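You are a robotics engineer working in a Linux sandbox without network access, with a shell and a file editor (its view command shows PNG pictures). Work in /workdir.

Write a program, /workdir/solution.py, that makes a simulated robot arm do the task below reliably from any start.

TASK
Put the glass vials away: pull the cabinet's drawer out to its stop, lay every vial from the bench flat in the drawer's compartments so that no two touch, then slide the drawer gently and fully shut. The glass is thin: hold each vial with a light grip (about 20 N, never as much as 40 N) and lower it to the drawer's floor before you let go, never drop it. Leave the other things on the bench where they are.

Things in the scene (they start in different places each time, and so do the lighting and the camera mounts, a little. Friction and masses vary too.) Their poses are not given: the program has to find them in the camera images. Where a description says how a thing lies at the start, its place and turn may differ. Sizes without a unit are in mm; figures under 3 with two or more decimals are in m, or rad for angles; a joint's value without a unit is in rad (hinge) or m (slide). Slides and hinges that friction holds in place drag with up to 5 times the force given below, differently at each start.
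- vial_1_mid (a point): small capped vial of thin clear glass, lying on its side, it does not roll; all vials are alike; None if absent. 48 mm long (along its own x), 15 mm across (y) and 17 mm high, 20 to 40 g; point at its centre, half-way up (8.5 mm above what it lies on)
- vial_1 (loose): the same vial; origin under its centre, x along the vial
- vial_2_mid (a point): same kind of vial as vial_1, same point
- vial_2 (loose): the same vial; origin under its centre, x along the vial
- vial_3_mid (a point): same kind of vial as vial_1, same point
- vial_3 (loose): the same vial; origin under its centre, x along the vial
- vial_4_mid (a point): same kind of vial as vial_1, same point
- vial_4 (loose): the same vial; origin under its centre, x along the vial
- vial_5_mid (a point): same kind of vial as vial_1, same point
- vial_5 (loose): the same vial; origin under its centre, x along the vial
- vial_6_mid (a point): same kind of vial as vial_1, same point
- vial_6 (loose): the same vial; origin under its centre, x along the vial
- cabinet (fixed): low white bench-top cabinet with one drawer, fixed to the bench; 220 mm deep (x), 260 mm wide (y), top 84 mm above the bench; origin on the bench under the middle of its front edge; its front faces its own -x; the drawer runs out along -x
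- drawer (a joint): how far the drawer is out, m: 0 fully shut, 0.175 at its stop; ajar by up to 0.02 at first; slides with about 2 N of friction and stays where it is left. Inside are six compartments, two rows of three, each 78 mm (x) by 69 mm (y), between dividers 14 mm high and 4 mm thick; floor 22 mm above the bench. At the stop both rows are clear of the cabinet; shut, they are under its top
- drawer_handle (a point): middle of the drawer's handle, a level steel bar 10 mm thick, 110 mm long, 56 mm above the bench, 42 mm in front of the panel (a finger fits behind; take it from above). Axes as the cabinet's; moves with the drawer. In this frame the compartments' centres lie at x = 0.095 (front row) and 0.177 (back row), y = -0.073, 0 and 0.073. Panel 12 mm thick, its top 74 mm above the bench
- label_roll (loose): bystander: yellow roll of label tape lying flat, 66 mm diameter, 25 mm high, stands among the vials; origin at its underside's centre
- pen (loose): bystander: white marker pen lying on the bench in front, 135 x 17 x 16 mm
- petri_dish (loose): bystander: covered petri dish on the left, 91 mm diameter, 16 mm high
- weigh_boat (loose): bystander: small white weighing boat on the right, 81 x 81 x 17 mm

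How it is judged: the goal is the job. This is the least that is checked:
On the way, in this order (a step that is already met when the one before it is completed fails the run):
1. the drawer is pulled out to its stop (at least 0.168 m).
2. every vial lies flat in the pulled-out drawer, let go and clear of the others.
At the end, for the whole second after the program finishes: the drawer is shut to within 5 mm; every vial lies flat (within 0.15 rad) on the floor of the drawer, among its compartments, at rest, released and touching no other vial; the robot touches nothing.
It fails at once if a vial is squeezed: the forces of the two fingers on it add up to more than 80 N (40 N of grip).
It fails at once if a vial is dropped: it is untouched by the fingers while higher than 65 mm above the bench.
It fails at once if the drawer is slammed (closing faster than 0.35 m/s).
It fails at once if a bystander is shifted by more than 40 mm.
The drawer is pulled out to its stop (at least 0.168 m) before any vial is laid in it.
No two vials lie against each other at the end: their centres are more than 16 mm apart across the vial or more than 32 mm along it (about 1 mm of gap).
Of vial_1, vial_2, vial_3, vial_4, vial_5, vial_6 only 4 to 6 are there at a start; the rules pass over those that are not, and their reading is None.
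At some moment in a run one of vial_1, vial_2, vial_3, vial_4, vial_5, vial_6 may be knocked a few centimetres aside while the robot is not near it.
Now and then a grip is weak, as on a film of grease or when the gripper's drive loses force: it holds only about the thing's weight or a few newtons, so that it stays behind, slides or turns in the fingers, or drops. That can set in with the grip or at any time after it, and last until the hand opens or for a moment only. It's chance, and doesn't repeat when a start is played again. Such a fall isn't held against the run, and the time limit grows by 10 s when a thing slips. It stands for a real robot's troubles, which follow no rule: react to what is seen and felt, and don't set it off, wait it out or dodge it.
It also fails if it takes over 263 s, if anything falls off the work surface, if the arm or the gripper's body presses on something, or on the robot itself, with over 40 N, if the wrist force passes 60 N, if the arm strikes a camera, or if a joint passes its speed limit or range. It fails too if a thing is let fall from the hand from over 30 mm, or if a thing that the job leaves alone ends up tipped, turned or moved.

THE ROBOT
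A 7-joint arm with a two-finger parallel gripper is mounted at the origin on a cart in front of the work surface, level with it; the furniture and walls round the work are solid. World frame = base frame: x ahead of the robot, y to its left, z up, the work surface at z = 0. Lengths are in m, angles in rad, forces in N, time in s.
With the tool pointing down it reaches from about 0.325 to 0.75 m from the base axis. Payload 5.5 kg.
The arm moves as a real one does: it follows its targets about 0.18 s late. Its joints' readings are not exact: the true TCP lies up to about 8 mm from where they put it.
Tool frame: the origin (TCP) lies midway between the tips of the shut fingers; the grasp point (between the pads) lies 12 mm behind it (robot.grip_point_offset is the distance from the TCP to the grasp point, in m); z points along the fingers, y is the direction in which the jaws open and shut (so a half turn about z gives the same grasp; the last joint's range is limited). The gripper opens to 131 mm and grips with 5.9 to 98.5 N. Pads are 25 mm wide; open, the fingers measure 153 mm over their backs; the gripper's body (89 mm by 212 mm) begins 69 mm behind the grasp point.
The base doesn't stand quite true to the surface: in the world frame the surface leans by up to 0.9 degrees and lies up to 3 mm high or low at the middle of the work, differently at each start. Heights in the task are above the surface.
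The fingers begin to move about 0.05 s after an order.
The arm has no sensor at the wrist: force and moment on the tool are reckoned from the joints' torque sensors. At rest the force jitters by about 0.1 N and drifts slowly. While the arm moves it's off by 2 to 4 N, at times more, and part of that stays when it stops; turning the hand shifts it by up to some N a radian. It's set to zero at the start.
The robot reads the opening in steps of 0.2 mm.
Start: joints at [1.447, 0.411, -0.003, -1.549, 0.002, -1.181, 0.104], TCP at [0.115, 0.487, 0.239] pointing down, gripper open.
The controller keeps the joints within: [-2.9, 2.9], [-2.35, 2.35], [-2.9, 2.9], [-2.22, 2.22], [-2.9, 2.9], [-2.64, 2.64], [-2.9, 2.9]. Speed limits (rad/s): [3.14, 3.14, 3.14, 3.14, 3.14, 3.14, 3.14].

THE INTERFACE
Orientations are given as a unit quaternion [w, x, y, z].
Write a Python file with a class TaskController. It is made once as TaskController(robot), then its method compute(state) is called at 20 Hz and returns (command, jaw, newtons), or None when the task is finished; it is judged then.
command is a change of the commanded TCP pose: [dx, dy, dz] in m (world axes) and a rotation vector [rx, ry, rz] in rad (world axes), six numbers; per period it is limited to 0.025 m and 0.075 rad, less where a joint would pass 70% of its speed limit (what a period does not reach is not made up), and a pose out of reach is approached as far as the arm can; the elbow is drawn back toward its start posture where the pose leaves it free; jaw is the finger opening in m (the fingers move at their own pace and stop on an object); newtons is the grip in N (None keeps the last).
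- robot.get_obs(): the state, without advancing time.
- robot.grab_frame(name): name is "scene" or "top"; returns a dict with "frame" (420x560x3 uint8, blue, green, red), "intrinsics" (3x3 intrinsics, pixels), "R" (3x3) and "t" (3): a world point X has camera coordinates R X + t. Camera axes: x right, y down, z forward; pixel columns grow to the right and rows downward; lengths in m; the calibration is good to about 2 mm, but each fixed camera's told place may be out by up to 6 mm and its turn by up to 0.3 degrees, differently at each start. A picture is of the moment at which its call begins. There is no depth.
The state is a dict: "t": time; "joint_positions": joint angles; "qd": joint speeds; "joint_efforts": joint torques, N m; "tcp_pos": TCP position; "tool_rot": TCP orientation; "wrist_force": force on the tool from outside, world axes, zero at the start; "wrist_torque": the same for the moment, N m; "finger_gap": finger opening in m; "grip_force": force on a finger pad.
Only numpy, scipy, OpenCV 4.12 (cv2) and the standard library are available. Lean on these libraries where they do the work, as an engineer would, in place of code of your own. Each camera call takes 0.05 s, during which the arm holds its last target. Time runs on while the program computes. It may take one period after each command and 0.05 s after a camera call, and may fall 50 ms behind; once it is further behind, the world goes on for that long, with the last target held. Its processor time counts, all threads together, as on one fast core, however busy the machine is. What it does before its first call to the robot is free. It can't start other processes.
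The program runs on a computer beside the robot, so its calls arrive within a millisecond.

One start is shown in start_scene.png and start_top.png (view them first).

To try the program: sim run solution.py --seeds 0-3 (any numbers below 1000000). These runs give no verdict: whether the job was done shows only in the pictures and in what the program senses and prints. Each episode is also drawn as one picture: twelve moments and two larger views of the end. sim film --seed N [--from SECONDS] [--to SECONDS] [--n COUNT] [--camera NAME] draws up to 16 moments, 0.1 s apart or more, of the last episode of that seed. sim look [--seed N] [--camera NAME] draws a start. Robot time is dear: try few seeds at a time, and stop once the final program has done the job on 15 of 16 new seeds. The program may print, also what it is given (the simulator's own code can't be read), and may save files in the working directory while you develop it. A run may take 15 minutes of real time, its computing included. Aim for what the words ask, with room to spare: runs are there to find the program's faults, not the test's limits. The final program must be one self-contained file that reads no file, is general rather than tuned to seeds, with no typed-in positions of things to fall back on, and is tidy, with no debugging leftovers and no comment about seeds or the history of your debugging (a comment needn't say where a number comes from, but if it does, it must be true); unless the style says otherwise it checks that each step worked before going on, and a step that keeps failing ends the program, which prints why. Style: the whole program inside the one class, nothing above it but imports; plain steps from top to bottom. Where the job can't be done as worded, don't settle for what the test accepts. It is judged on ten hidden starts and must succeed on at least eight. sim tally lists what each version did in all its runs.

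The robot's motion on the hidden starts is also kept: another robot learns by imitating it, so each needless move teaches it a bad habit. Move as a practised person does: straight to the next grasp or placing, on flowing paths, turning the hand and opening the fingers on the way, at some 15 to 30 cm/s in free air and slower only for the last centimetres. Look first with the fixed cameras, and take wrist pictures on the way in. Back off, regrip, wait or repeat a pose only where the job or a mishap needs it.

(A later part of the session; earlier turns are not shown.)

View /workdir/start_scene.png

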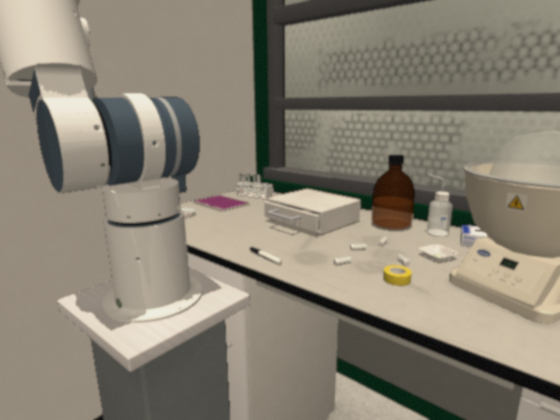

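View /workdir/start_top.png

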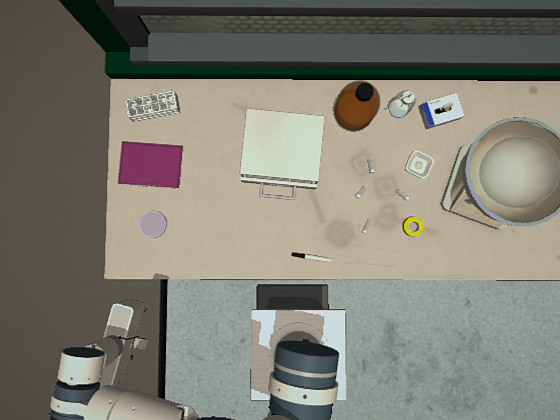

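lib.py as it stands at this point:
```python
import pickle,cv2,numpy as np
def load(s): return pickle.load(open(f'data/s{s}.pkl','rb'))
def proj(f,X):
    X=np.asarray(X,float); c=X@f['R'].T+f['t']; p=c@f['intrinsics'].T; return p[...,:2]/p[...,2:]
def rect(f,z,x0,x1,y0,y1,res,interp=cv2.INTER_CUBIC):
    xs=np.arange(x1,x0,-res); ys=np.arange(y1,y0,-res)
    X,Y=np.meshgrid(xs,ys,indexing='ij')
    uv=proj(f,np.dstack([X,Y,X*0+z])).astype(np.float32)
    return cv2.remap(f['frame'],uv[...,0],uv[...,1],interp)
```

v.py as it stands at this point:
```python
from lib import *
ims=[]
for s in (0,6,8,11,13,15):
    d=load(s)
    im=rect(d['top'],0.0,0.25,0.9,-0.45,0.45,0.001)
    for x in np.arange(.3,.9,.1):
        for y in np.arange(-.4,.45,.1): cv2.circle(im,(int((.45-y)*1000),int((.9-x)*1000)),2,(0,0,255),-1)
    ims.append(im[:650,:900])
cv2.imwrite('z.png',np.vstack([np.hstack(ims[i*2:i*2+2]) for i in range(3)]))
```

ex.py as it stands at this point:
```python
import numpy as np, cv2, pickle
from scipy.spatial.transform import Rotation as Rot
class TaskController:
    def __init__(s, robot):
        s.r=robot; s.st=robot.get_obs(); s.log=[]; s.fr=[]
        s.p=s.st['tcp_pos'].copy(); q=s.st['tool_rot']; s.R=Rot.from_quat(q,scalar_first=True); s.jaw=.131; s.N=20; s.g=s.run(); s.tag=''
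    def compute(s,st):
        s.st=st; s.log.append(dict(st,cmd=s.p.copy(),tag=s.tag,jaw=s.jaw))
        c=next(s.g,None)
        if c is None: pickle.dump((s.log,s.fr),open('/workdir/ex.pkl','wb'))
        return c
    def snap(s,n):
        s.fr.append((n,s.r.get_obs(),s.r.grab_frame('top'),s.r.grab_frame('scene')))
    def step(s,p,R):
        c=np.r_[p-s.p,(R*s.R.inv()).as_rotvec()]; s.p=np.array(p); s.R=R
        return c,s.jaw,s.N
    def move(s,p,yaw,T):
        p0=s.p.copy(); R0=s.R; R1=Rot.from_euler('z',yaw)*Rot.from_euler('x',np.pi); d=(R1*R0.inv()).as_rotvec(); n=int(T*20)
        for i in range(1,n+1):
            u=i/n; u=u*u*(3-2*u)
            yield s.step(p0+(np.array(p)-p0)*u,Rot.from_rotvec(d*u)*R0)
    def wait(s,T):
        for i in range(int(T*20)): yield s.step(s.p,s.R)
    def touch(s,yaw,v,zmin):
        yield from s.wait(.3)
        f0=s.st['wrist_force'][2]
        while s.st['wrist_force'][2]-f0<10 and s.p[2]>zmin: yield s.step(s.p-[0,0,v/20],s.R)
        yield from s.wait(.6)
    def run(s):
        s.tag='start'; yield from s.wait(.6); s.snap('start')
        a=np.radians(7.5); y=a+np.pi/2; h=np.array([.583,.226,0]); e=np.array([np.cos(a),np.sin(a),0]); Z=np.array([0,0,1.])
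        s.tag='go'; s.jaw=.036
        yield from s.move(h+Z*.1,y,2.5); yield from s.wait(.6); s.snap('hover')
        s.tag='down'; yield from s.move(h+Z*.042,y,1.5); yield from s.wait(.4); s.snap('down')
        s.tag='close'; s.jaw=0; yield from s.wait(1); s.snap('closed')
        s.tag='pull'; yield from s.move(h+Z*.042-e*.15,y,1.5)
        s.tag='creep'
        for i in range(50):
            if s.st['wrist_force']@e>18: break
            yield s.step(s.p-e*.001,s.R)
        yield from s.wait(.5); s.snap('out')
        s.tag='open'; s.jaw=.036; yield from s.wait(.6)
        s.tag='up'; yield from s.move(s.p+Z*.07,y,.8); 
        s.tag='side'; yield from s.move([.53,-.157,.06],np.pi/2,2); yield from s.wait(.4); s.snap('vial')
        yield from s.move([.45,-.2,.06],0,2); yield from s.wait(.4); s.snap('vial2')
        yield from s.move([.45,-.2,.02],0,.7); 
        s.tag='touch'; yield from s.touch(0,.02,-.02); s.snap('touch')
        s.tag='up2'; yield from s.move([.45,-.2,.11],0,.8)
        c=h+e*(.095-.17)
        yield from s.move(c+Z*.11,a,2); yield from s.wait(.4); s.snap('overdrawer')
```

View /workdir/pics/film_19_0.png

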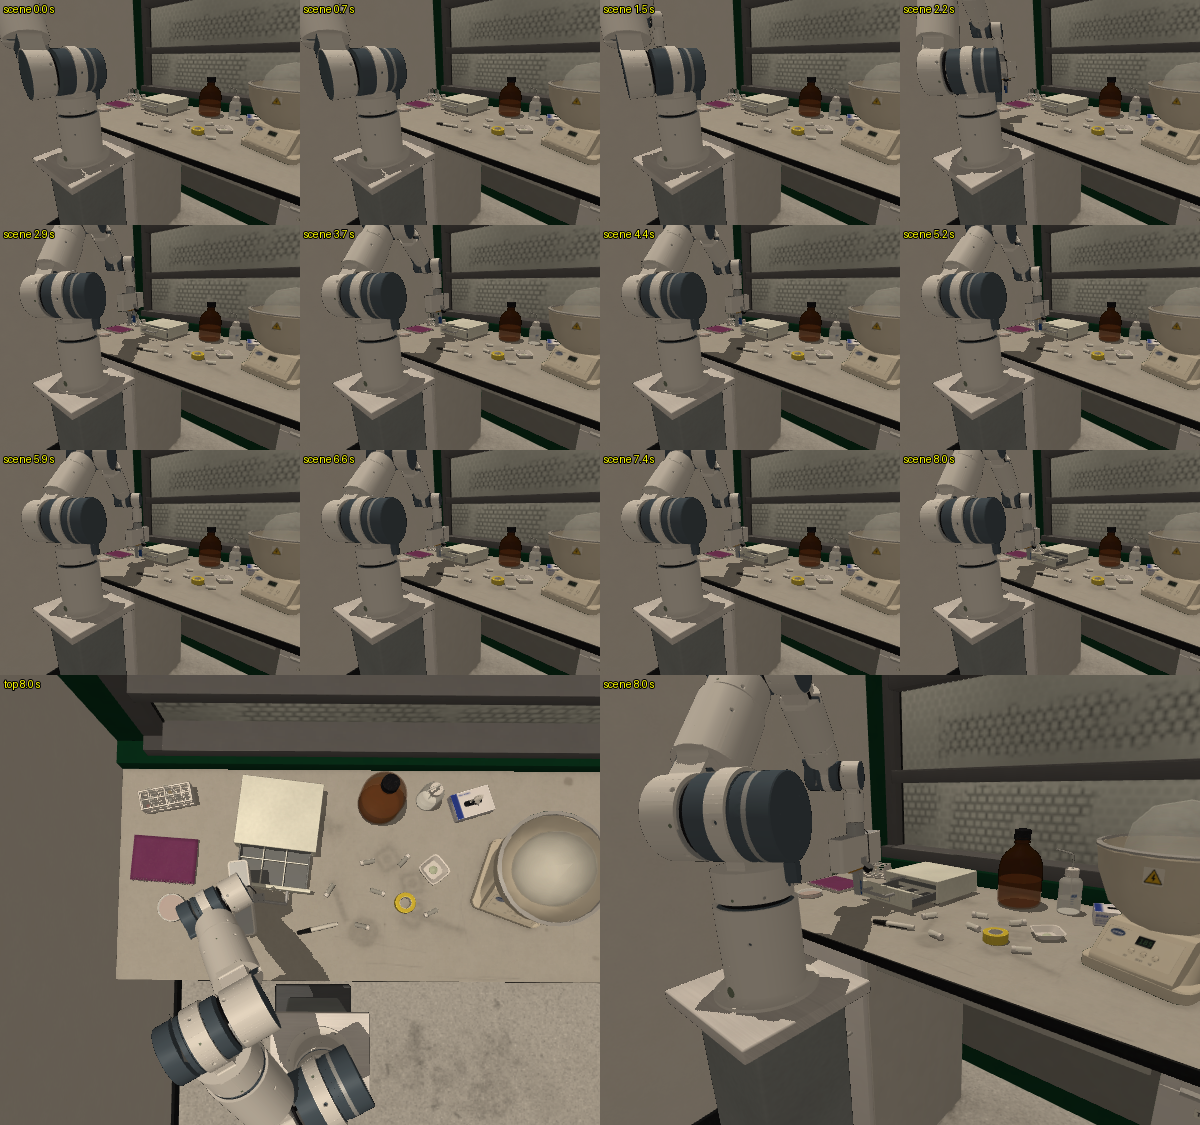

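```bash
cd /workdir; mv data/s0.pkl data/tmp; mv data/s1.pkl data/s0.pkl; mv data/tmp data/s1.pkl
cat > v.py <<'E'
from lib import *
ims=[]
for s in (0,3,6,8,11,13,15,16,17):
    d=load(s)
    im=rect(d['top'],0.06,0.5,0.74,-0.1,0.4,0.00075)
    ims.append(im[:320,:660])
cv2.imwrite('z.png',np.vstack([np.hstack(ims[i*3:i*3+3]) for i in range(3)]))
E
python3 v.py
```

View /workdir/z.png

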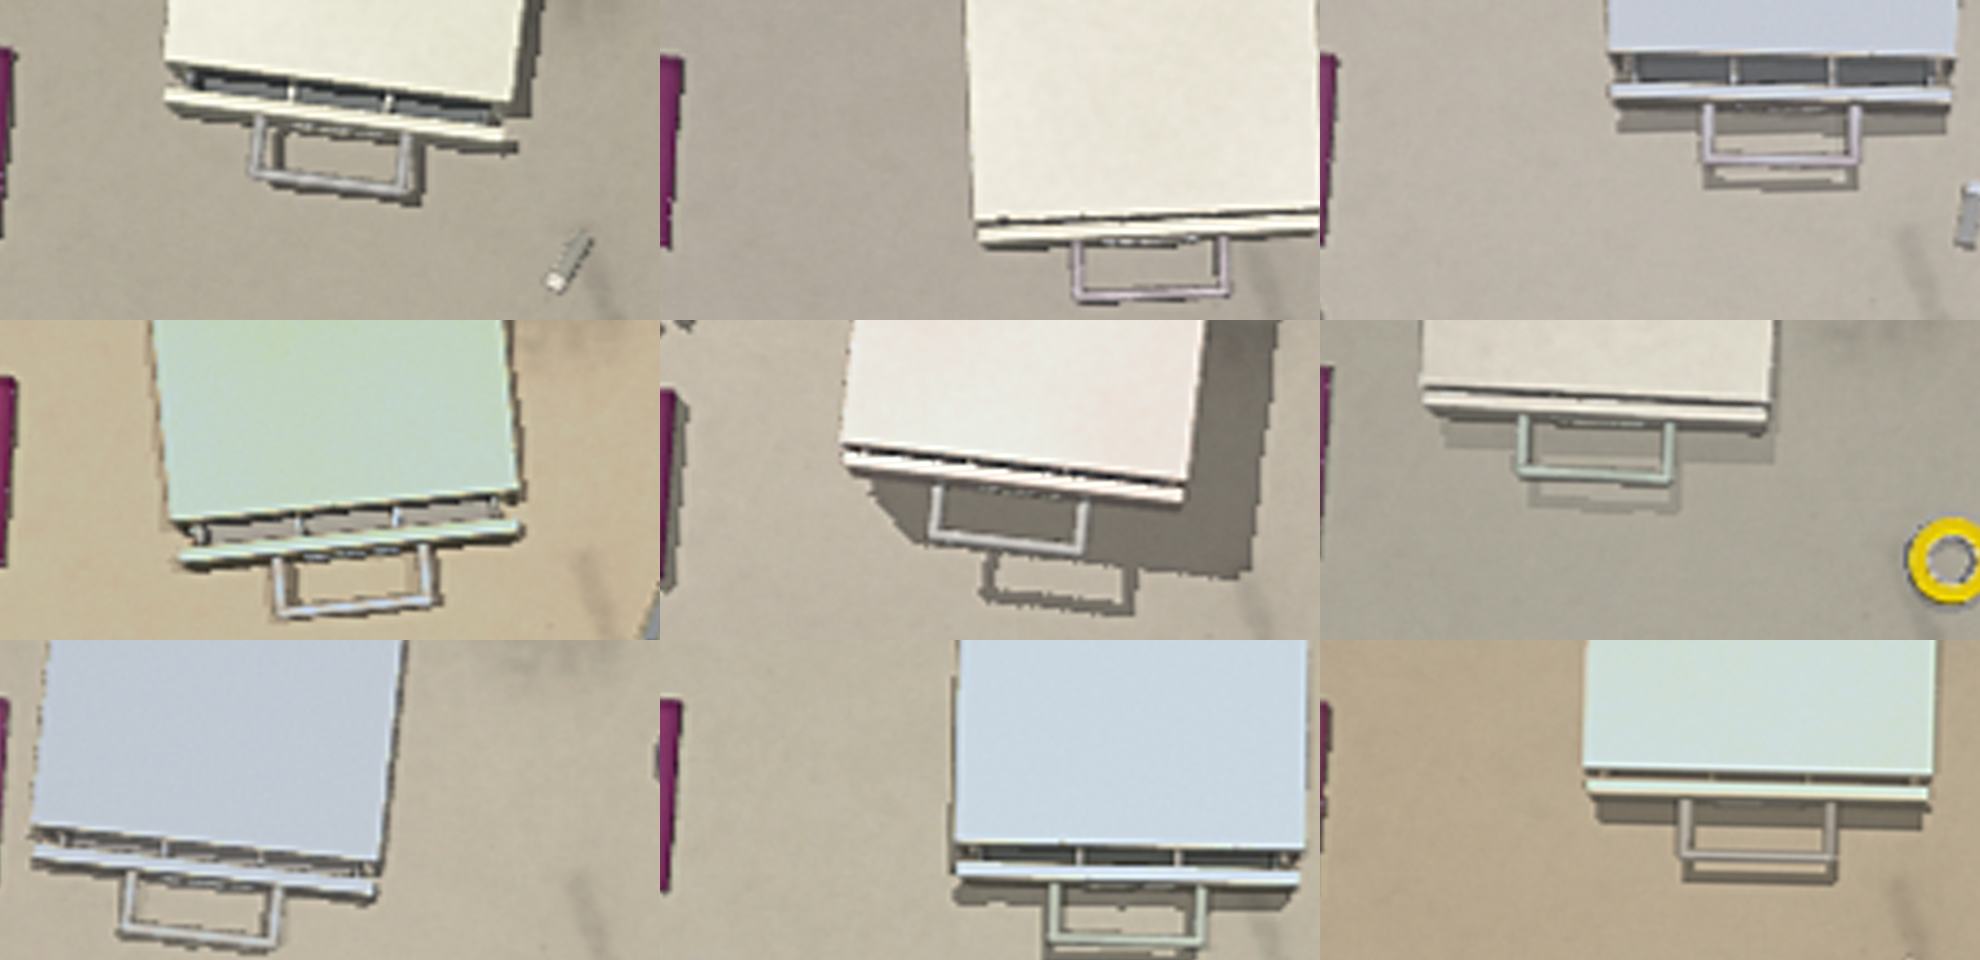

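```bash
cd /workdir; cat > cab.py <<'E'
import numpy as np, cv2
from scipy.optimize import minimize
def project(f,X):
    p=(np.asarray(X,float)@f['R'].T+f['t'])@f['intrinsics'].T; return p[...,:2]/p[...,2:]
def sample(f,img,X):
    uv=project(f,X).astype(np.float32)
    return cv2.remap(img,uv[...,0],uv[...,1],cv2.INTER_CUBIC,borderMode=cv2.BORDER_REPLICATE)
def grid(pose,xs,ys,z):
    x,y=np.meshgrid(xs,ys,indexing='ij'); c,s=np.cos(pose[2]),np.sin(pose[2])
    return np.dstack([pose[0]+c*x-s*y,pose[1]+s*x+c*y,np.full(x.shape,z)])
def find_cabinet(f):
    blue=np.log(f['frame'][...,0].astype(np.float32)+20)
    res=.004; best=(-1,)
    k=np.zeros((55+6,65+6),np.float32)
    xs=np.arange(-.42,.42,res)
    for yaw in np.arange(-.4,.41,.04):
        g=grid((.7,.1,yaw),xs,xs,.084); im=sample(f,blue,g)
        gx=np.clip(im[2:,1:-1]-im[:-2,1:-1],-.15,.15); gy=np.clip(im[1:-1,2:]-im[1:-1,:-2],-.15,.15)
        gx=cv2.blur(gx,(65,1)); gy=cv2.blur(gy,(1,55))
        n=len(gx)
        sc=gx[:n-55,32:n-33]-gx[55:,32:n-33]+gy[27:n-28,:n-65]-gy[27:n-28,65:]
        i,j=np.unravel_index(sc.argmax(),sc.shape)
        if sc[i,j]>best[0]: best=(sc[i,j],*g[i+1,j+33,:2],yaw)
    along=np.linspace(-.12,.12,60); deep=np.linspace(.01,.21,50); w=.002
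    def cost(v):
        p=np.array(best[1:])+v*[.003,.003,.02]
        a=sample(f,blue,grid(p,[w,-w,.22-w,.22+w],along,.084)); b=sample(f,blue,grid(p,deep,[.13-w,.13+w,w-.13,-w-.13],.084)).T
        return -sum(np.tanh((e[0::2]-e[1::2])/.4).mean() for e in (a,b))
    r=minimize(cost,np.zeros(3),method='Nelder-Mead',options=dict(initial_simplex=np.vstack([np.zeros(3),np.eye(3)]),xatol=.03,fatol=1e-3))
    pose=np.array(best[1:])+r.x*[.003,.003,.02]
    return pose,best[0],-r.fun
def find_panel(f,pose,lo,hi):
    blue=np.log(f['frame'][...,0].astype(np.float32)+20)
    d=np.arange(lo,hi,.0005); ys=np.r_[np.linspace(-.12,-.065,15),np.linspace(.065,.12,15)]
    v=lambda o: sample(f,blue,grid(pose,-d+o,ys,.074))
    sc=np.median(np.tanh((v(-.010)-v(-.014))/.4)+np.tanh((v(-.002)-v(.002))/.4)+(v(-.006)-np.median(sample(f,blue,grid(pose,[.02,.03],ys,.084)))),axis=1)
    return d[sc.argmax()],sc.max()
E
cat > v.py <<'E'
from lib import *
from cab import *
import time
ims=[]
for s in range(18):
    f=load(s)['top'];t=time.time()
    p,a,b=find_cabinet(f); d,c=find_panel(f,p,-.002,.03); print(s,p.round(4),a,b,d,c,time.time()-t)
    im=sample(f,f['frame'],grid(p,np.arange(.25,-.1,-.001),np.arange(.165,-.165,-.001),.074 if 0 else .084))
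    cv2.rectangle(im,(35,30),(295,250),(0,0,255),1)
    im2=sample(f,f['frame'],grid(p,np.arange(.25,-.1,-.001),np.arange(.165,-.165,-.001),.056))
    r=int(round(250+d*1000+54)); im[285:]=im2[285:]; cv2.line(im,(140,r),(190,r),(0,0,255),1)
    ims.append(im[:350,:330])
cv2.imwrite('z.png',np.vstack([np.hstack(ims[i*6:i*6+6]) for i in range(3)]))
E
python3 v.py
```

View /workdir/z.png

```text
0 [ 0.6738  0.1461 -0.1206] 0.59230644 1.583078384399414 0.0165 1.8578415 0.15038824081420898
1 [0.6413 0.2309 0.134 ] 0.5606303 1.5001641511917114 0.004 1.9986086 0.14337420463562012
2 [ 0.6723  0.0801 -0.0988] 0.57786536 1.5424892902374268 0.0115 1.932026 0.15077948570251465
3 [0.5758 0.0336 0.0386] 0.5743262 1.3988479375839233 0.003 1.9724731 0.14635753631591797
4 [ 0.6239  0.1541 -0.1026] 0.51483184 1.0804731845855713 0.012 2.0194788 0.1410996913909912
5 [ 0.6456  0.1675 -0.0462] 0.5778982 1.306645154953003 0.002 2.0650082 0.17409276962280273
6 [ 0.6937  0.0536 -0.0183] 0.52894825 1.0634739398956299 0.019500000000000003 1.9433607 0.1598799228668213
7 [ 0.6278  0.0952 -0.0587] 0.58933634 1.463331699371338 0.006 2.0322838 0.17785120010375977
8 [0.596  0.1402 0.0907] 0.576771 1.4922943115234375 0.0175 1.7239583 0.18073129653930664
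9 [0.6763 0.1589 0.088 ] 0.5718062 1.2207177877426147 0.013 2.0278888 0.14677715301513672
10 [ 0.646   0.1478 -0.0821] 0.58848697 1.3547747135162354 0.0095 1.8007356 0.1429142951965332
11 [ 0.6285  0.1338 -0.1102] 0.557655 1.4100571870803833 0.002 2.0036812 0.19767498970031738
12 [ 0.6054  0.0989 -0.0746] 0.5887439 1.4364559650421143 0.007000000000000001 2.0419755 0.13095569610595703
13 [ 0.6803  0.1921 -0.0516] 0.53682816 1.3080098628997803 0.0015 1.8928877 0.12335062026977539
14 [0.6169 0.21   0.1178] 0.58651114 1.1762019395828247 0.0125 1.9678984 0.16289091110229492
15 [ 0.5835  0.2437 -0.1077] 0.5933786 1.4486887454986572 0.012 1.8180621 0.16816043853759766
16 [ 0.5814  0.0487 -0.0245] 0.5898824 1.5125782489776611 0.0115 2.0298066 0.17925262451171875
17 [ 0.636   0.0718 -0.0267] 0.56314564 1.524731159210205 0.003 1.9355483 0.1792609691619873
```

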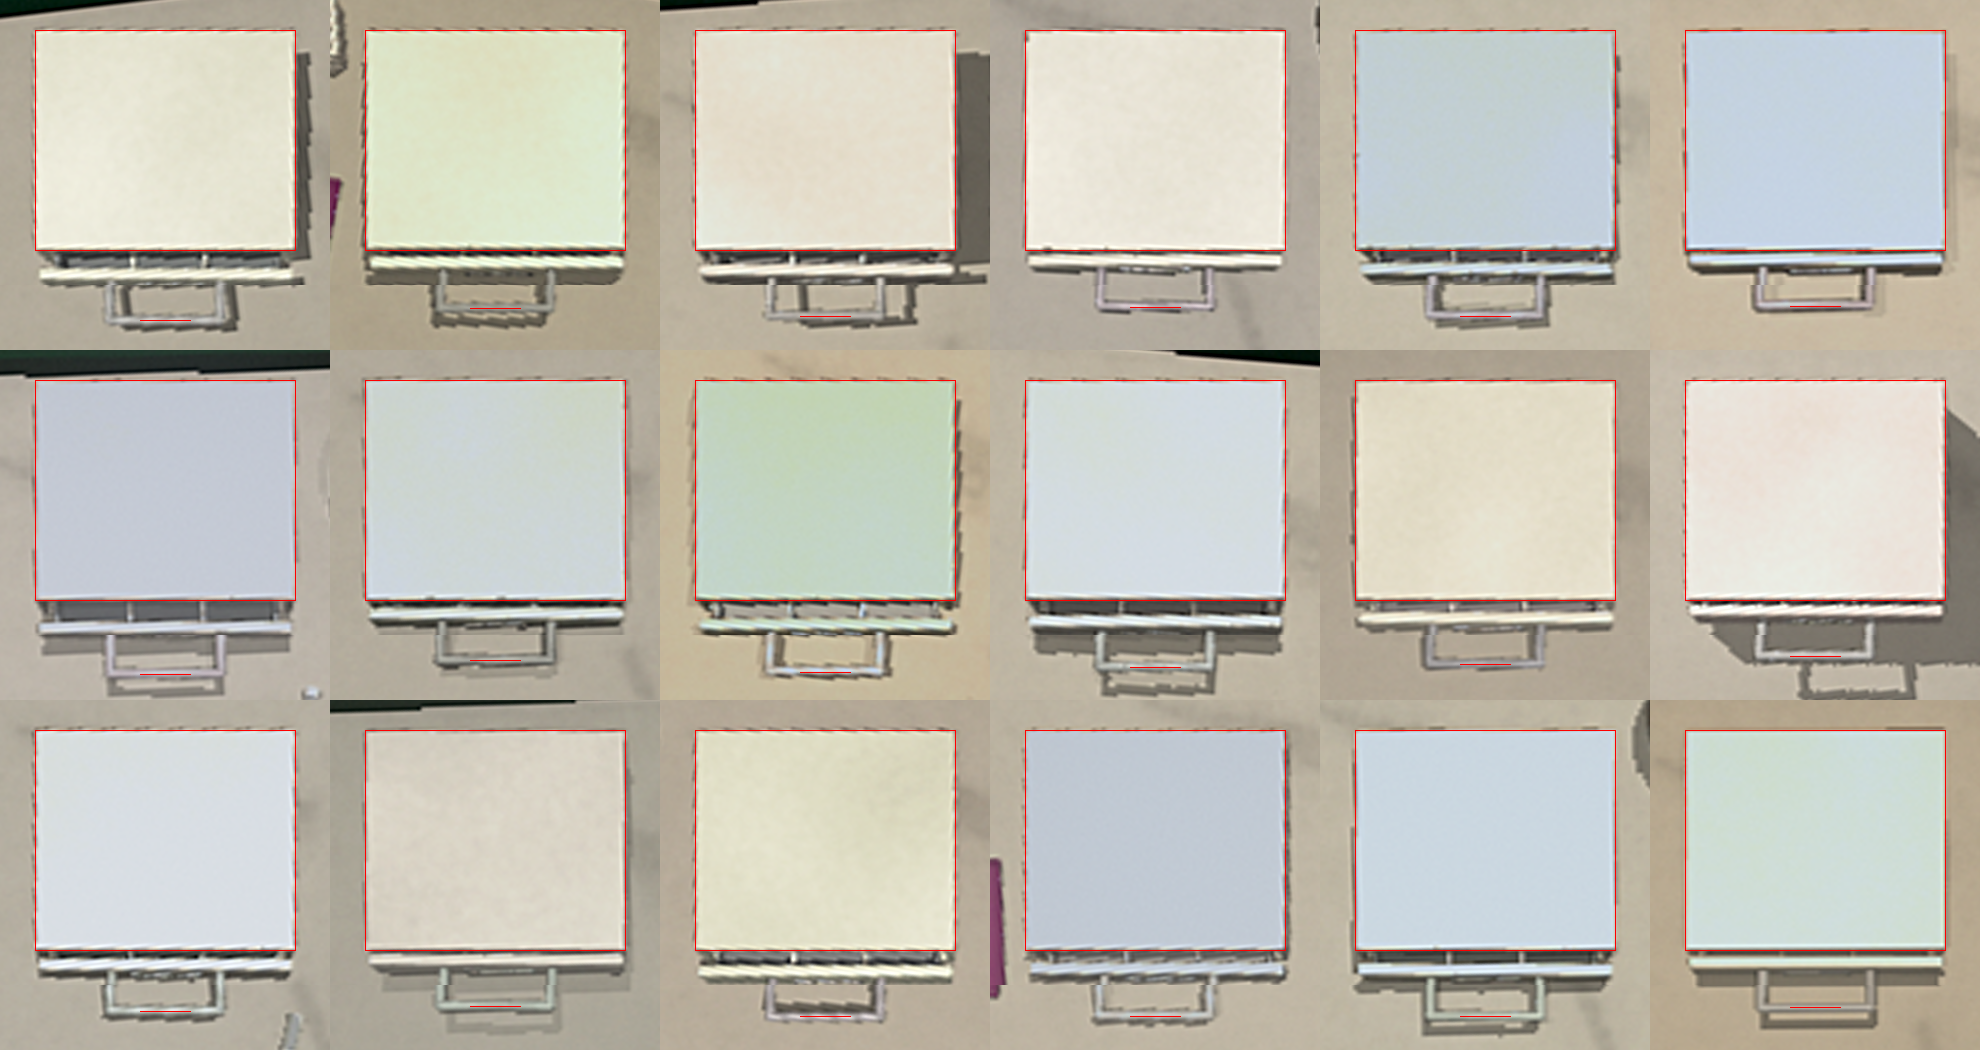

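```bash
cd /workdir; python3 - <<'E'
s=open('ex.py').read()
s=s.replace("a=np.radians(7.5); y=a+np.pi/2; h=np.array([.583,.226,0]); e=np.array([np.cos(a),np.sin(a),0]);","a=-.1206; y=a+np.pi/2; e=np.array([np.cos(a),np.sin(a),0]); h=np.array([.6738,.1461,0])-e*.071;")
s=s.replace("        if c is None: pickle","        if c is None or np.linalg.norm(st['wrist_force'])>40: pickle")
s=s.replace("[.53,-.157,.06]","[.55,-.1,.06]").replace("[.45,-.2,","[.44,-.23,").replace("h+e*(.095-.17)","h+e*(.095-.158)").replace("e*.15,y","e*.14,y")
open('ex.py','w').write(s)
E
sim run ex.py --seeds 0; cat > dump.py <<'E'
import pickle,numpy as np
np.set_printoptions(precision=1,suppress=True,linewidth=200)
L,F=pickle.load(open('ex.pkl','rb'))
for i,l in enumerate(L):
  if i%3==0 or l['tag'] in('touch','close','creep'): print('%.2f'%l['t'],l['tag'],l['cmd']*1e3,(l['tcp_pos']-l['cmd'])*1e3,l['wrist_force'],'%.1f %.1f'%(l['finger_gap']*1e3,l['grip_force']))
np.set_printoptions(precision=3)
for f in F: print(f[0],f[1]['joint_positions'],f[1]['tool_rot'])
E
python3 dump.py
```

```text
seed 0: stopped at 19.80 s: the force at the wrist passed 60 N (19.8 s)
  peaks (forces smoothed over 0.04 s; joint_speed as a share of its limit): {'wrist_N': 61.01, 'joint_speed': 0.26}
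seed 0 drawn, picture: /workdir/pics/film_20_0.png
1 run
0.00  [113.6 486.1 234.9] [0. 0. 0.] [0. 0. 0.] 131.2 0.0
0.15 start [113.6 486.1 234.9] [0. 0. 0.] [ 0.2 -0.1 -0.1] 131.0 0.0
0.30 start [113.6 486.1 234.9] [0.1 0.  0. ] [-0.  -0.6 -0. ] 131.0 0.0
0.45 start [113.6 486.1 234.9] [0.1 0.  0. ] [ 0.2 -0.8  0.2] 131.0 0.0
0.60 start [113.6 486.1 234.9] [0.1 0.  0.1] [ 0.1 -0.9 -0. ] 131.0 0.0
0.85 go [118.7 482.6 233.5] [-5.   3.5  1.5] [ 0.2 -0.7  0.1] 116.4 0.0
1.00 go [133.1 472.9 229.5] [-16.3  13.4   5.5] [-0.6  1.3 -0.2] 82.5 0.0
1.15 go [155.5 457.7 223.3] [-22.7  17.6   9.3] [-0.6  0.6 -1. ] 47.3 0.0
1.30 go [184.7 438.  215.3] [-30.   22.9  12.1] [-2.1  0.5  1.5] 36.6 0.0
1.45 go [219.4 414.5 205.8] [-36.3  27.5  14. ] [-1.   1.7 -0.4] 36.1 0.0
1.60 go [258.3 388.1 195. ] [-41.1  31.3  16.5] [-1.3  2.7 -1.5] 36.1 0.0
1.75 go [300.2 359.8 183.5] [-43.9  34.8  20.4] [-0.4  2.3 -2.3] 36.1 0.0
1.90 go [343.8 330.3 171.5] [-46.   36.3  21. ] [-0.8  0.8 -0.9] 36.1 0.0
2.05 go [387.8 300.5 159.4] [-48.6  33.9  19.4] [-1.4  0.9 -2.1] 36.1 0.0
2.20 go [430.9 271.3 147.5] [-46.3  30.6  19.8] [-2.   2.3 -0.5] 36.1 0.0
2.35 go [472.  243.5 136.2] [-45.2  29.1  19. ] [-1.  -0.2 -2.5] 36.1 0.0
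2.50 go [509.6 218.  125.8] [-41.4  27.5  17.7] [-1.1  0.2 -2.4] 36.1 0.0
2.65 go [542.6 195.7 116.7] [-36.2  23.9  16.1] [-0.3  0.6 -1.1] 36.1 0.0
2.80 go [569.7 177.4 109.3] [-30.   19.1  14. ] [-1.6  0.3 -0.8] 36.1 0.0
2.95 go [589.6 163.9 103.8] [-22.4  13.3  11.5] [-0.2  1.4  0.7] 36.1 0.0
3.10 go [601.  156.2 100.6] [-13.4   6.7   8.5] [ 0.5  1.2 -1.4] 36.1 0.0
3.25 go [603.3 154.6 100. ] [-3.4  1.5  5.2] [-0.4 -0.3  0.2] 36.1 0.0
3.40 go [603.3 154.6 100. ] [0.1 0.7 3.9] [-2.2  0.2  0.2] 36.1 0.0
3.55 go [603.3 154.6 100. ] [0.8 1.3 3.9] [-3.   0.8  0.3] 36.1 0.0
3.70 go [603.3 154.6 100. ] [1.3 1.1 3.7] [-3.   0.7 -0.2] 36.1 0.0
3.95 down [603.3 154.6  99.8] [2.  0.9 3.7] [-3.1  0.5 -0.3] 36.1 0.0
4.10 down [603.3 154.6  97.2] [2.2 0.8 6.2] [-2.9  0.8 -0. ] 36.1 0.0
4.25 down [603.3 154.6  92. ] [1.1 0.5 9.7] [-1.5  1.   0.2] 36.1 0.0
4.40 down [603.3 154.6  85. ] [ 2.1  0.7 13.1] [-2.5  0.4 -1. ] 36.1 0.0
4.55 down [603.3 154.6  76.8] [ 1.4  0.6 13. ] [-1.5  0.3  0.7] 36.1 0.0
4.70 down [603.3 154.6  68.1] [ 1.3  0.6 13.2] [-2.4  1.   0.8] 36.1 0.0
4.85 down [603.3 154.6  59.7] [ 1.2  0.6 12.9] [-1.9 -0.1 -0.2] 36.1 0.0
5.00 down [603.3 154.6  52.2] [ 1.2  0.5 12. ] [-2.9  0.6 -1.1] 36.1 0.0
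5.15 down [603.3 154.6  46.3] [ 1.2  0.5 10.3] [-2.8 -0.1 -0.1] 36.1 0.0
5.30 down [603.3 154.6  42.7] [1.2 0.5 7.9] [-2.   0.1  0. ] 36.1 0.0
5.45 down [603.3 154.6  42. ] [1.1 0.5 4.9] [-2.2 -0.2  0.4] 36.1 0.0
5.60 down [603.3 154.6  42. ] [1.3 0.5 3.9] [-2.3 -0.4  0.1] 36.1 0.0
5.75 down [603.3 154.6  42. ] [1.3 0.5 3.6] [-1.8 -0.3  0.1] 36.1 0.0
5.95 close [603.3 154.6  42. ] [1.1 0.5 3.3] [-1.6 -0.4 -0.1] 36.1 0.0
6.00 close [603.3 154.6  42. ] [1.1 0.5 3.3] [-1.5 -0.3  0.1] 30.8 0.0
6.05 close [603.3 154.6  42. ] [1.1 0.5 3.3] [-1.8 -0.3  0.1] 21.5 0.0
6.10 close [603.3 154.6  42. ] [-0.4  0.6  3. ] [-11.6   2.9   4.1] 10.5 2.9
6.15 close [603.3 154.6  42. ] [0.4 0.6 2.9] [-4.4  0.6 11.2] 9.8 20.0
6.20 close [603.3 154.6  42. ] [0.4 0.6 3. ] [-4.6  0.9 -0.5] 9.8 19.9
6.25 close [603.3 154.6  42. ] [0.4 0.6 3. ] [-4.3 -0.4 -0. ] 9.8 19.9
6.30 close [603.3 154.6  42. ] [0.4 0.6 3. ] [-5.6  1.1  4.2] 9.8 19.9
6.35 close [603.3 154.6  42. ] [0.4 0.6 3. ] [-5.5  0.6  3.2] 9.8 19.9
6.40 close [603.3 154.6  42. ] [0.5 0.6 3. ] [-5.6  0.6  2.9] 9.8 19.9
6.45 close [603.3 154.6  42. ] [0.5 0.6 3. ] [-5.7  0.8  3.8] 9.8 20.0
6.50 close [603.3 154.6  42. ] [0.6 0.5 3. ] [-5.8  1.2  5.2] 9.8 19.9
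6.55 close [603.3 154.6  42. ] [0.6 0.5 3. ] [-5.8  0.9  6. ] 9.8 19.9
6.60 close [603.3 154.6  42. ] [0.7 0.5 3. ] [-5.7  1.1  6.3] 9.8 19.9
6.65 close [603.3 154.6  42. ] [0.7 0.5 3. ] [-5.9  1.1  6.5] 9.8 19.9
6.70 close [603.3 154.6  42. ] [0.8 0.5 3. ] [-5.8  1.4  7.1] 9.8 19.9
6.75 close [603.3 154.6  42. ] [0.8 0.5 3. ] [-5.7  1.5  7.8] 9.8 19.9
6.80 close [603.3 154.6  42. ] [0.8 0.5 3. ] [-6.   1.5  8.1] 9.8 19.9
6.85 close [603.3 154.6  42. ] [0.9 0.5 2.9] [-5.8  1.4  8.4] 9.8 19.9
6.90 close [603.3 154.6  42. ] [0.9 0.5 2.9] [-6.2  1.4  9.1] 9.8 19.9
7.15 pull [599.4 155.1  42. ] [5.  0.  2.9] [-6.3  1.8 12.9] 9.8 19.9
7.30 pull [588.9 156.4  42. ] [15.6 -1.2  2.9] [ 1.7  2.5 16.7] 9.8 20.0
7.45 pull [573.3 158.3  42. ] [23.6 -2.2  2.9] [ 6.2 -2.2 13.7] 9.8 19.9
7.60 pull [554.4 160.6  42. ] [27.6 -2.8  2.9] [ 7.5 -0.3 13.2] 9.8 19.9
7.75 pull [533.8 163.1  42. ] [29.7 -3.3  2.9] [ 6.8 -1.1 11.3] 9.8 19.9
7.90 pull [513.3 165.6  42. ] [29.9 -3.4  2.9] [ 6.3 -2.6 11.5] 9.8 19.9
8.05 pull [494.4 167.8  42. ] [28.  -3.5  3. ] [ 6.1 -3.4 10.3] 9.8 19.9
8.20 pull [478.8 169.7  42. ] [24.2 -3.2  3. ] [ 4.6 -5.7  9.7] 9.8 19.9
8.35 pull [468.2 171.   42. ] [18.5 -2.6  3. ] [ 2.9 -7.5 10.2] 9.8 19.9
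8.50 pull [464.3 171.5  42. ] [10.9 -1.9  3. ] [ 3.5 -6.4  9. ] 9.8 19.9
8.55 creep [463.3 171.6  42. ] [ 9.4 -1.7  3. ] [ 2.6 -6.1  8.8] 9.8 19.9
8.60 creep [462.3 171.7  42. ] [ 8.7 -1.6  3. ] [ 2.9 -6.9  8.8] 9.8 19.9
8.65 creep [461.4 171.8  42. ] [ 8.6 -1.6  3. ] [ 2.9 -6.8  9.2] 9.8 19.9
8.70 creep [460.4 172.   42. ] [ 8.7 -1.7  3. ] [ 2.9 -6.5  9.6] 9.8 19.9
8.75 creep [459.4 172.1  42. ] [ 8.7 -1.7  3. ] [ 3.2 -6.3  9.4] 9.8 19.9
8.80 creep [458.4 172.2  42. ] [ 8.7 -1.7  3. ] [ 3.5 -6.5  9.7] 9.8 19.9
8.85 creep [457.4 172.3  42. ] [ 8.7 -1.7  3. ] [ 3.2 -6.1  9.8] 9.8 19.9
8.90 creep [456.4 172.4  42. ] [ 8.7 -1.7  3. ] [ 3.  -6.3  9.5] 9.8 19.9
8.95 creep [455.4 172.6  42. ] [ 8.7 -1.7  3. ] [ 2.4 -6.7 10. ] 9.8 19.9
9.00 creep [454.4 172.7  42. ] [ 8.7 -1.7  3. ] [ 2.5 -7.1 10.1] 9.8 19.9
9.05 creep [453.4 172.8  42. ] [ 8.6 -1.7  3. ] [ 2.  -7.6  9.4] 9.8 19.9
9.10 creep [452.4 172.9  42. ] [ 8.6 -1.7  3. ] [ 2.  -7.5  9.5] 9.8 19.9
9.15 creep [451.4 173.   42. ] [ 8.6 -1.8  3. ] [ 2.2 -7.4  9.7] 9.8 19.9
9.20 creep [450.4 173.2  42. ] [ 8.6 -1.8  3. ] [ 2.4 -7.8 10.1] 9.8 19.9
9.25 creep [449.4 173.3  42. ] [ 8.6 -1.8  3. ] [ 2.1 -7.7 10.4] 9.8 19.9
9.30 creep [448.4 173.4  42. ] [ 8.6 -1.8  3. ] [ 2.5 -7.7 10.6] 9.8 19.9
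9.35 creep [447.5 173.5  42. ] [ 8.6 -1.8  3. ] [ 3.2 -7.4 10.3] 9.8 19.9
9.40 creep [446.5 173.7  42. ] [ 8.6 -1.8  3. ] [ 2.9 -7.5  9.7] 9.8 19.9
9.45 creep [445.5 173.8  42. ] [ 8.6 -1.8  3. ] [ 2.4 -7.6  9.6] 9.8 19.9
9.50 creep [444.5 173.9  42. ] [ 8.5 -1.8  3. ] [ 3.  -7.7  9. ] 9.8 19.9
9.55 creep [443.5 174.   42. ] [ 8.5 -1.8  3. ] [ 2.9 -8.   9.3] 9.8 19.9
9.60 creep [442.5 174.1  42. ] [ 8.5 -1.8  3. ] [ 2.6 -8.3  9.6] 9.8 19.9
9.65 creep [441.5 174.3  42. ] [ 8.5 -1.8  3. ] [ 2.3 -9.   9.7] 9.8 19.9
9.70 creep [440.5 174.4  42. ] [ 8.5 -1.8  3. ] [ 2.6 -9.4  9.4] 9.8 19.9
9.75 creep [439.5 174.5  42. ] [ 8.5 -1.9  3. ] [ 2.6 -9.7  9.3] 9.8 19.9
9.80 creep [438.5 174.6  42. ] [ 8.5 -1.8  3. ] [ 2.9 -9.5  9.5] 9.8 19.9
9.85 creep [437.5 174.7  42. ] [ 8.4 -1.9  3. ] [ 3.4 -9.3 10.2] 9.8 19.9
9.90 creep [436.5 174.9  42. ] [ 8.4 -1.9  3. ] [ 2.8 -9.6 10.5] 9.8 19.9
9.95 creep [435.5 175.   42. ] [ 8.4 -1.9  3. ] [  2.9 -10.   10.9] 9.8 19.9
10.00 creep [434.6 175.1  42. ] [ 8.7 -1.9  3. ] [  4.7 -12.3   7. ] 9.8 19.8
10.05 creep [433.6 175.2  42. ] [ 9.7 -2.   3. ] [  7.5 -11.8   3.5] 9.8 19.9
10.10 creep [432.6 175.3  42. ] [10.7 -2.1  3. ] [ 11.8 -13.5  -1.4] 9.8 19.9
10.15 creep [431.6 175.5  42. ] [11.7 -2.2  3.1] [ 15.3 -13.7  -5.4] 9.8 19.9
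10.20 creep [430.6 175.6  42. ] [12.7 -2.3  3.1] [ 18.6 -15.3  -9.7] 9.8 19.9
10.25 creep [430.6 175.6  42. ] [12.7 -2.3  3.1] [ 22.  -16.2 -13.8] 9.8 19.9
10.30 creep [430.6 175.6  42. ] [12.7 -2.3  3.1] [ 25.7 -17.5 -18.5] 9.8 19.9
10.35 creep [430.6 175.6  42. ] [12.7 -2.3  3.2] [ 27.5 -18.1 -21.2] 9.8 19.9
10.40 creep [430.6 175.6  42. ] [12.7 -2.3  3.2] [ 28.4 -18.  -22.2] 9.8 19.9
10.45 creep [430.6 175.6  42. ] [12.7 -2.3  3.1] [ 28.8 -18.  -22.6] 9.8 19.9
10.50 creep [430.6 175.6  42. ] [12.7 -2.3  3.2] [ 29.1 -17.9 -23.1] 9.8 19.9
10.55 creep [430.6 175.6  42. ] [12.7 -2.3  3.2] [ 29.4 -17.9 -24. ] 9.8 19.9
10.60 creep [430.6 175.6  42. ] [12.7 -2.3  3.2] [ 29.8 -17.9 -24.5] 10.0 19.9
10.65 creep [430.6 175.6  42. ] [12.7 -2.3  3.2] [ 30.  -18.  -25.4] 10.0 19.9
10.70 creep [430.6 175.6  42. ] [12.7 -2.3  3.2] [ 30.4 -17.9 -26.3] 10.0 19.9
10.85 open [430.6 175.6  42. ] [12.7 -2.3  3.2] [ 30.9 -17.8 -28. ] 10.0 19.9
11.00 open [430.6 175.6  42. ] [4.2 1.  1.8] [-0.8  1.2 -2.5] 32.0 0.0
11.15 open [430.6 175.6  42. ] [2.6 1.8 2.3] [-1.6 -0.4 -2.3] 35.9 0.0
11.30 open [430.6 175.6  42. ] [2.2 1.2 3.2] [-2.  -0.6 -2.3] 36.1 0.0
11.45 up [430.6 175.6  42.8] [1.7 1.  2.7] [-2.1 -0.3 -2.5] 36.1 0.0
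11.60 up [430.6 175.6  52.9] [ 0.5  0.3 -6.5] [-2.   0.2 -2.6] 36.1 0.0
11.75 up [430.6 175.6  70.5] [ -0.2  -0.6 -15.6] [ 5.6 -1.2 -8.9] 36.1 3.4
11.90 up [430.6 175.6  89.9] [ -2.3  -0.4 -18.6] [ 0.7  0.  -2.9] 36.1 0.0
12.05 up [430.6 175.6 105.5] [ -1.2   0.8 -14.8] [-1.5 -0.1 -2.7] 36.1 0.0
12.20 up [430.6 175.6 112. ] [ 0.2  0.8 -5.1] [-1.2  1.1 -1.7] 36.1 0.0
12.35 side [432.5 171.2 111.2] [-0.9  5.2  3.2] [-2.6  2.2 -0.6] 36.1 0.0
12.50 side [437.8 158.8 108.8] [-5.4 15.   5.8] [-1.2  3.2 -0.2] 36.1 0.0
12.65 side [446.  140.  105.3] [-8.1 20.6  9.5] [-1.9  2.8 -0.4] 36.1 0.0
12.80 side [456.4 116.1 100.8] [-9.5 24.5 11. ] [ 0.   3.5 -1. ] 36.1 0.0
12.95 side [468.4  88.4  95.5] [-11.4  27.2  12.1] [-1.4 -0.4 -0.1] 36.1 0.0
13.10 side [481.4  58.4  89.9] [-12.8  30.3  12.6] [-1.3  2.5 -0.6] 36.1 0.0
13.25 side [494.8  27.5  84.1] [-13.6  31.5  12.8] [-3.4  0.5 -1.9] 36.1 0.0
13.40 side [508.   -3.   78.3] [-13.   31.1  12.7] [-5.1  2.  -0.2] 36.1 0.0
13.55 side [520.4 -31.6  72.9] [-11.7  29.1  12.3] [-2.6  2.4 -1. ] 36.1 0.0
13.70 side [531.3 -56.9  68.1] [-10.7  25.5  11.5] [-2.   0.2 -1. ] 36.1 0.0
13.85 side [540.3 -77.6  64.2] [-8.9 20.2 10.4] [-2.5  1.9  1.1] 36.1 0.0
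14.00 side [546.7 -92.3  61.5] [-6.5 13.5  9. ] [-2.7  2.4  0.2] 36.1 0.0
14.15 side [549.8 -99.5  60.1] [-3.1  7.8  6.3] [-3.   2.3 -0.6] 36.1 0.0
14.30 side [ 550. -100.   60.] [0.1 1.6 4.2] [-3.6  1.2 -0.1] 36.1 0.0
14.45 side [ 550. -100.   60.] [1.1 1.1 3.9] [-3.6  0.9 -0.1] 36.1 0.0
14.60 side [ 550. -100.   60.] [1.4 1.2 3.9] [-3.5  0.9 -0. ] 36.1 0.0
14.85 side [ 548.2 -102.1   60. ] [3.  2.8 3.7] [-3.3  0.6 -0.3] 36.1 0.0
15.00 side [ 543.3 -107.9   60. ] [7.9 8.6 3.7] [-3.   1.4 -0.7] 36.1 0.0
15.15 side [ 535.8 -116.8   60. ] [11.5 10.6  4.3] [-3.6 -0.  -0.2] 36.1 0.0
15.30 side [ 526.2 -128.1   60. ] [13.6 13.8  3.9] [ 0.3 -0.2 -0.3] 36.1 0.0
15.45 side [ 515.2 -141.1   60. ] [15.6 16.2  3.8] [ 0.1  1.6 -1.3] 36.1 0.0
15.60 side [ 503.2 -155.3   60. ] [17.  17.5  4.2] [ 2.1 -0.1 -0.8] 36.1 0.0
15.75 side [ 490.9 -169.9   60. ] [17.9 18.   4.7] [ 3.6  0.5 -0.7] 36.1 0.0
15.90 side [ 478.7 -184.2   60. ] [17.8 17.9  4.5] [ 2.2  0.7 -0.7] 36.1 0.0
16.05 side [ 467.3 -197.7   60. ] [17.1 17.   4.5] [ 3.2 -1.4 -0.3] 36.1 0.0
16.20 side [ 457.2 -209.7   60. ] [15.8 15.3  4.5] [ 4.8 -3.2 -0.6] 36.1 0.0
16.35 side [ 448.9 -219.4   60. ] [13.9 12.9  4.5] [ 1.8 -4.3  0.9] 36.1 0.0
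16.50 side [ 443.1 -226.4   60. ] [11.3  9.7  4.4] [ 6.6 -3.3 -1.7] 36.1 0.0
16.65 side [ 440.2 -229.8   60. ] [8.  5.7 4.4] [ 4.8 -3.2 -1.3] 36.1 0.0
16.80 side [ 440. -230.   60.] [3.5 1.9 3.1] [ 5.3 -4.6 -2.4] 36.1 0.0
16.95 side [ 440. -230.   60.] [-1.1 -0.9  1.9] [ 5.5 -7.  -1.7] 36.1 0.0
17.10 side [ 440. -230.   60.] [0.6 0.3 2.7] [ 5.8 -5.9 -0.5] 36.1 0.0
17.35 side [ 440.  -230.    55.3] [1.3 0.3 8.1] [ 5.3 -6.5 -0.6] 36.1 0.0
17.50 side [ 440.  -230.    44.3] [ 2.2  0.3 16.1] [ 4.1 -8.6 -1.1] 36.1 0.0
17.65 side [ 440.  -230.    31.7] [ 3.4 -0.2 20.3] [ 3.5 -8.1 -2.6] 36.1 0.0
17.80 side [ 440.  -230.    22.2] [ 1.7  0.5 15.3] [ 3.2 -4.2 -0.2] 36.1 0.0
17.95 touch [ 440. -230.   20.] [1.  0.6 7.2] [ 5.  -5.  -0.4] 36.1 0.0
18.00 touch [ 440. -230.   20.] [0.9 0.6 5.4] [ 5.1 -5.1  0.4] 36.1 0.0
18.05 touch [ 440. -230.   20.] [0.9 0.6 4.4] [ 5.8 -5.1  0.7] 36.1 0.0
18.10 touch [ 440. -230.   20.] [1.1 0.5 4.1] [ 5.8 -5.2  1.1] 36.1 0.0
18.15 touch [ 440. -230.   20.] [1.1 0.4 3.6] [ 6.2 -5.1  1. ] 36.1 0.0
18.20 touch [ 440. -230.   20.] [0.7 0.6 3. ] [ 5.3 -5.3 -0. ] 36.1 0.0
18.25 touch [ 440. -230.   19.] [0.5 0.7 3.5] [ 5.1 -5.6  0.3] 36.1 0.0
18.30 touch [ 440. -230.   18.] [0.2 0.8 4. ] [ 6.1 -6.   0.3] 36.1 0.0
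18.35 touch [ 440. -230.   17.] [0.1 0.8 4.5] [ 5.4 -6.5 -0.2] 36.1 0.0
18.40 touch [ 440. -230.   16.] [0.2 0.8 4.9] [ 5.7 -6.6  0.1] 36.1 0.0
18.45 touch [ 440. -230.   15.] [0.4 0.8 5.3] [ 5.3 -6.7  0.7] 36.1 0.0
18.50 touch [ 440. -230.   14.] [0.6 0.7 5.8] [ 5.4 -6.7  1. ] 36.1 0.0
18.55 touch [ 440. -230.   13.] [0.8 0.7 6.2] [ 5.6 -6.3  1.2] 36.1 0.0
18.60 touch [ 440. -230.   12.] [1.1 0.6 6.6] [ 5.4 -6.6  1. ] 36.1 0.0
18.65 touch [ 440. -230.   11.] [1.4 0.5 7.1] [ 5.2 -6.   0.5] 36.1 0.0
18.70 touch [ 440. -230.   10.] [1.7 0.4 7.6] [ 5.  -6.2  0.3] 36.1 0.0
18.75 touch [ 440. -230.    9.] [2.  0.3 8. ] [ 4.4 -6.1 -0.1] 36.1 0.0
18.80 touch [ 440. -230.    8.] [2.3 0.2 8.5] [ 4.5 -5.9 -0.1] 36.1 0.0
18.85 touch [ 440. -230.    7.] [2.6 0.1 9. ] [ 4.8 -6.3  0.4] 36.1 0.0
18.90 touch [ 440. -230.    6.] [2.7 0.  9. ] [ 5.8 -6.7  0.1] 36.1 0.0
18.95 touch [ 440. -230.    5.] [2.4 0.2 8.6] [ 6.  -7.1 -0.3] 36.1 0.0
19.00 touch [ 440. -230.    4.] [2.1 0.3 8.2] [ 5.5 -7.4 -0.1] 36.1 0.0
19.05 touch [ 440. -230.    3.] [1.8 0.4 7.8] [ 6.7 -7.4 -0.3] 36.1 0.0
19.10 touch [ 440. -230.    2.] [1.6 0.5 7.5] [ 6.5 -6.8  0.1] 36.1 0.0
19.15 touch [ 440. -230.    1.] [1.5 0.5 7.4] [ 6.6 -6.7 -0.2] 36.1 0.0
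19.20 touch [ 440. -230.   -0.] [1.5 0.5 7.2] [ 5.8 -5.9 -0.1] 36.1 0.0
19.25 touch [ 440. -230.   -1.] [1.4 0.5 7.1] [ 6.1 -5.5  0. ] 36.1 0.0
19.30 touch [ 440. -230.   -2.] [1.4 0.5 7.1] [ 5.3 -5.7 -0.5] 36.1 0.0
19.35 touch [ 440. -230.   -3.] [1.3 0.5 7.1] [ 4.8 -6.1 -0.9] 36.1 0.0
19.40 touch [ 440. -230.   -4.] [1.3 0.5 7. ] [ 4.6 -6.6 -1. ] 36.1 0.0
19.45 touch [ 440. -230.   -5.] [1.3 0.5 7. ] [ 5.2 -6.1 -0.7] 36.1 0.0
19.50 touch [ 440. -230.   -6.] [1.3 0.5 7. ] [ 5.3 -5.7 -0.7] 36.1 0.0
19.55 touch [ 440. -230.   -7.] [1.3 0.5 7. ] [ 6.2 -4.7  8.9] 36.1 5.3
19.60 touch [ 440. -230.   -8.] [1.3 0.5 7.9] [ 5.  -0.7 23.9] 36.1 12.2
19.65 touch [ 440. -230.   -8.] [1.3 0.5 7.8] [ 1.9  2.3 39.3] 36.1 19.5
19.70 touch [ 440. -230.   -8.] [1.3 0.4 7.8] [ 0.3  4.3 51.3] 36.1 25.6
19.75 touch [ 440. -230.   -8.] [1.3 0.4 7.7] [-0.6  5.6 57.7] 36.1 28.7
start [ 1.447  0.418 -0.002 -1.549  0.003 -1.181  0.104] [ 0.002  0.784  0.621 -0.003]
hover [ 0.293  0.785  0.07  -1.3   -0.05  -1.054 -1.083] [-0.002  0.748  0.664  0.003]
down [ 0.283  0.853  0.087 -1.351 -0.074 -0.937 -1.065] [-0.002  0.749  0.663  0.003]
closed [ 0.279  0.852  0.093 -1.354 -0.08  -0.937 -1.062] [-0.002  0.748  0.663  0.002]
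out [ 0.524  0.645 -0.053 -1.849  0.048 -0.629 -1.008] [0.004 0.748 0.664 0.009]
vial [-0.109  0.729  0.032 -1.56  -0.019 -0.851 -1.643] [-0.002  0.707  0.707  0.003]
vial2 [-0.21   0.736 -0.258 -1.657  0.249 -0.775 -0.58 ] [ 0.     1.    -0.001  0.003]
```

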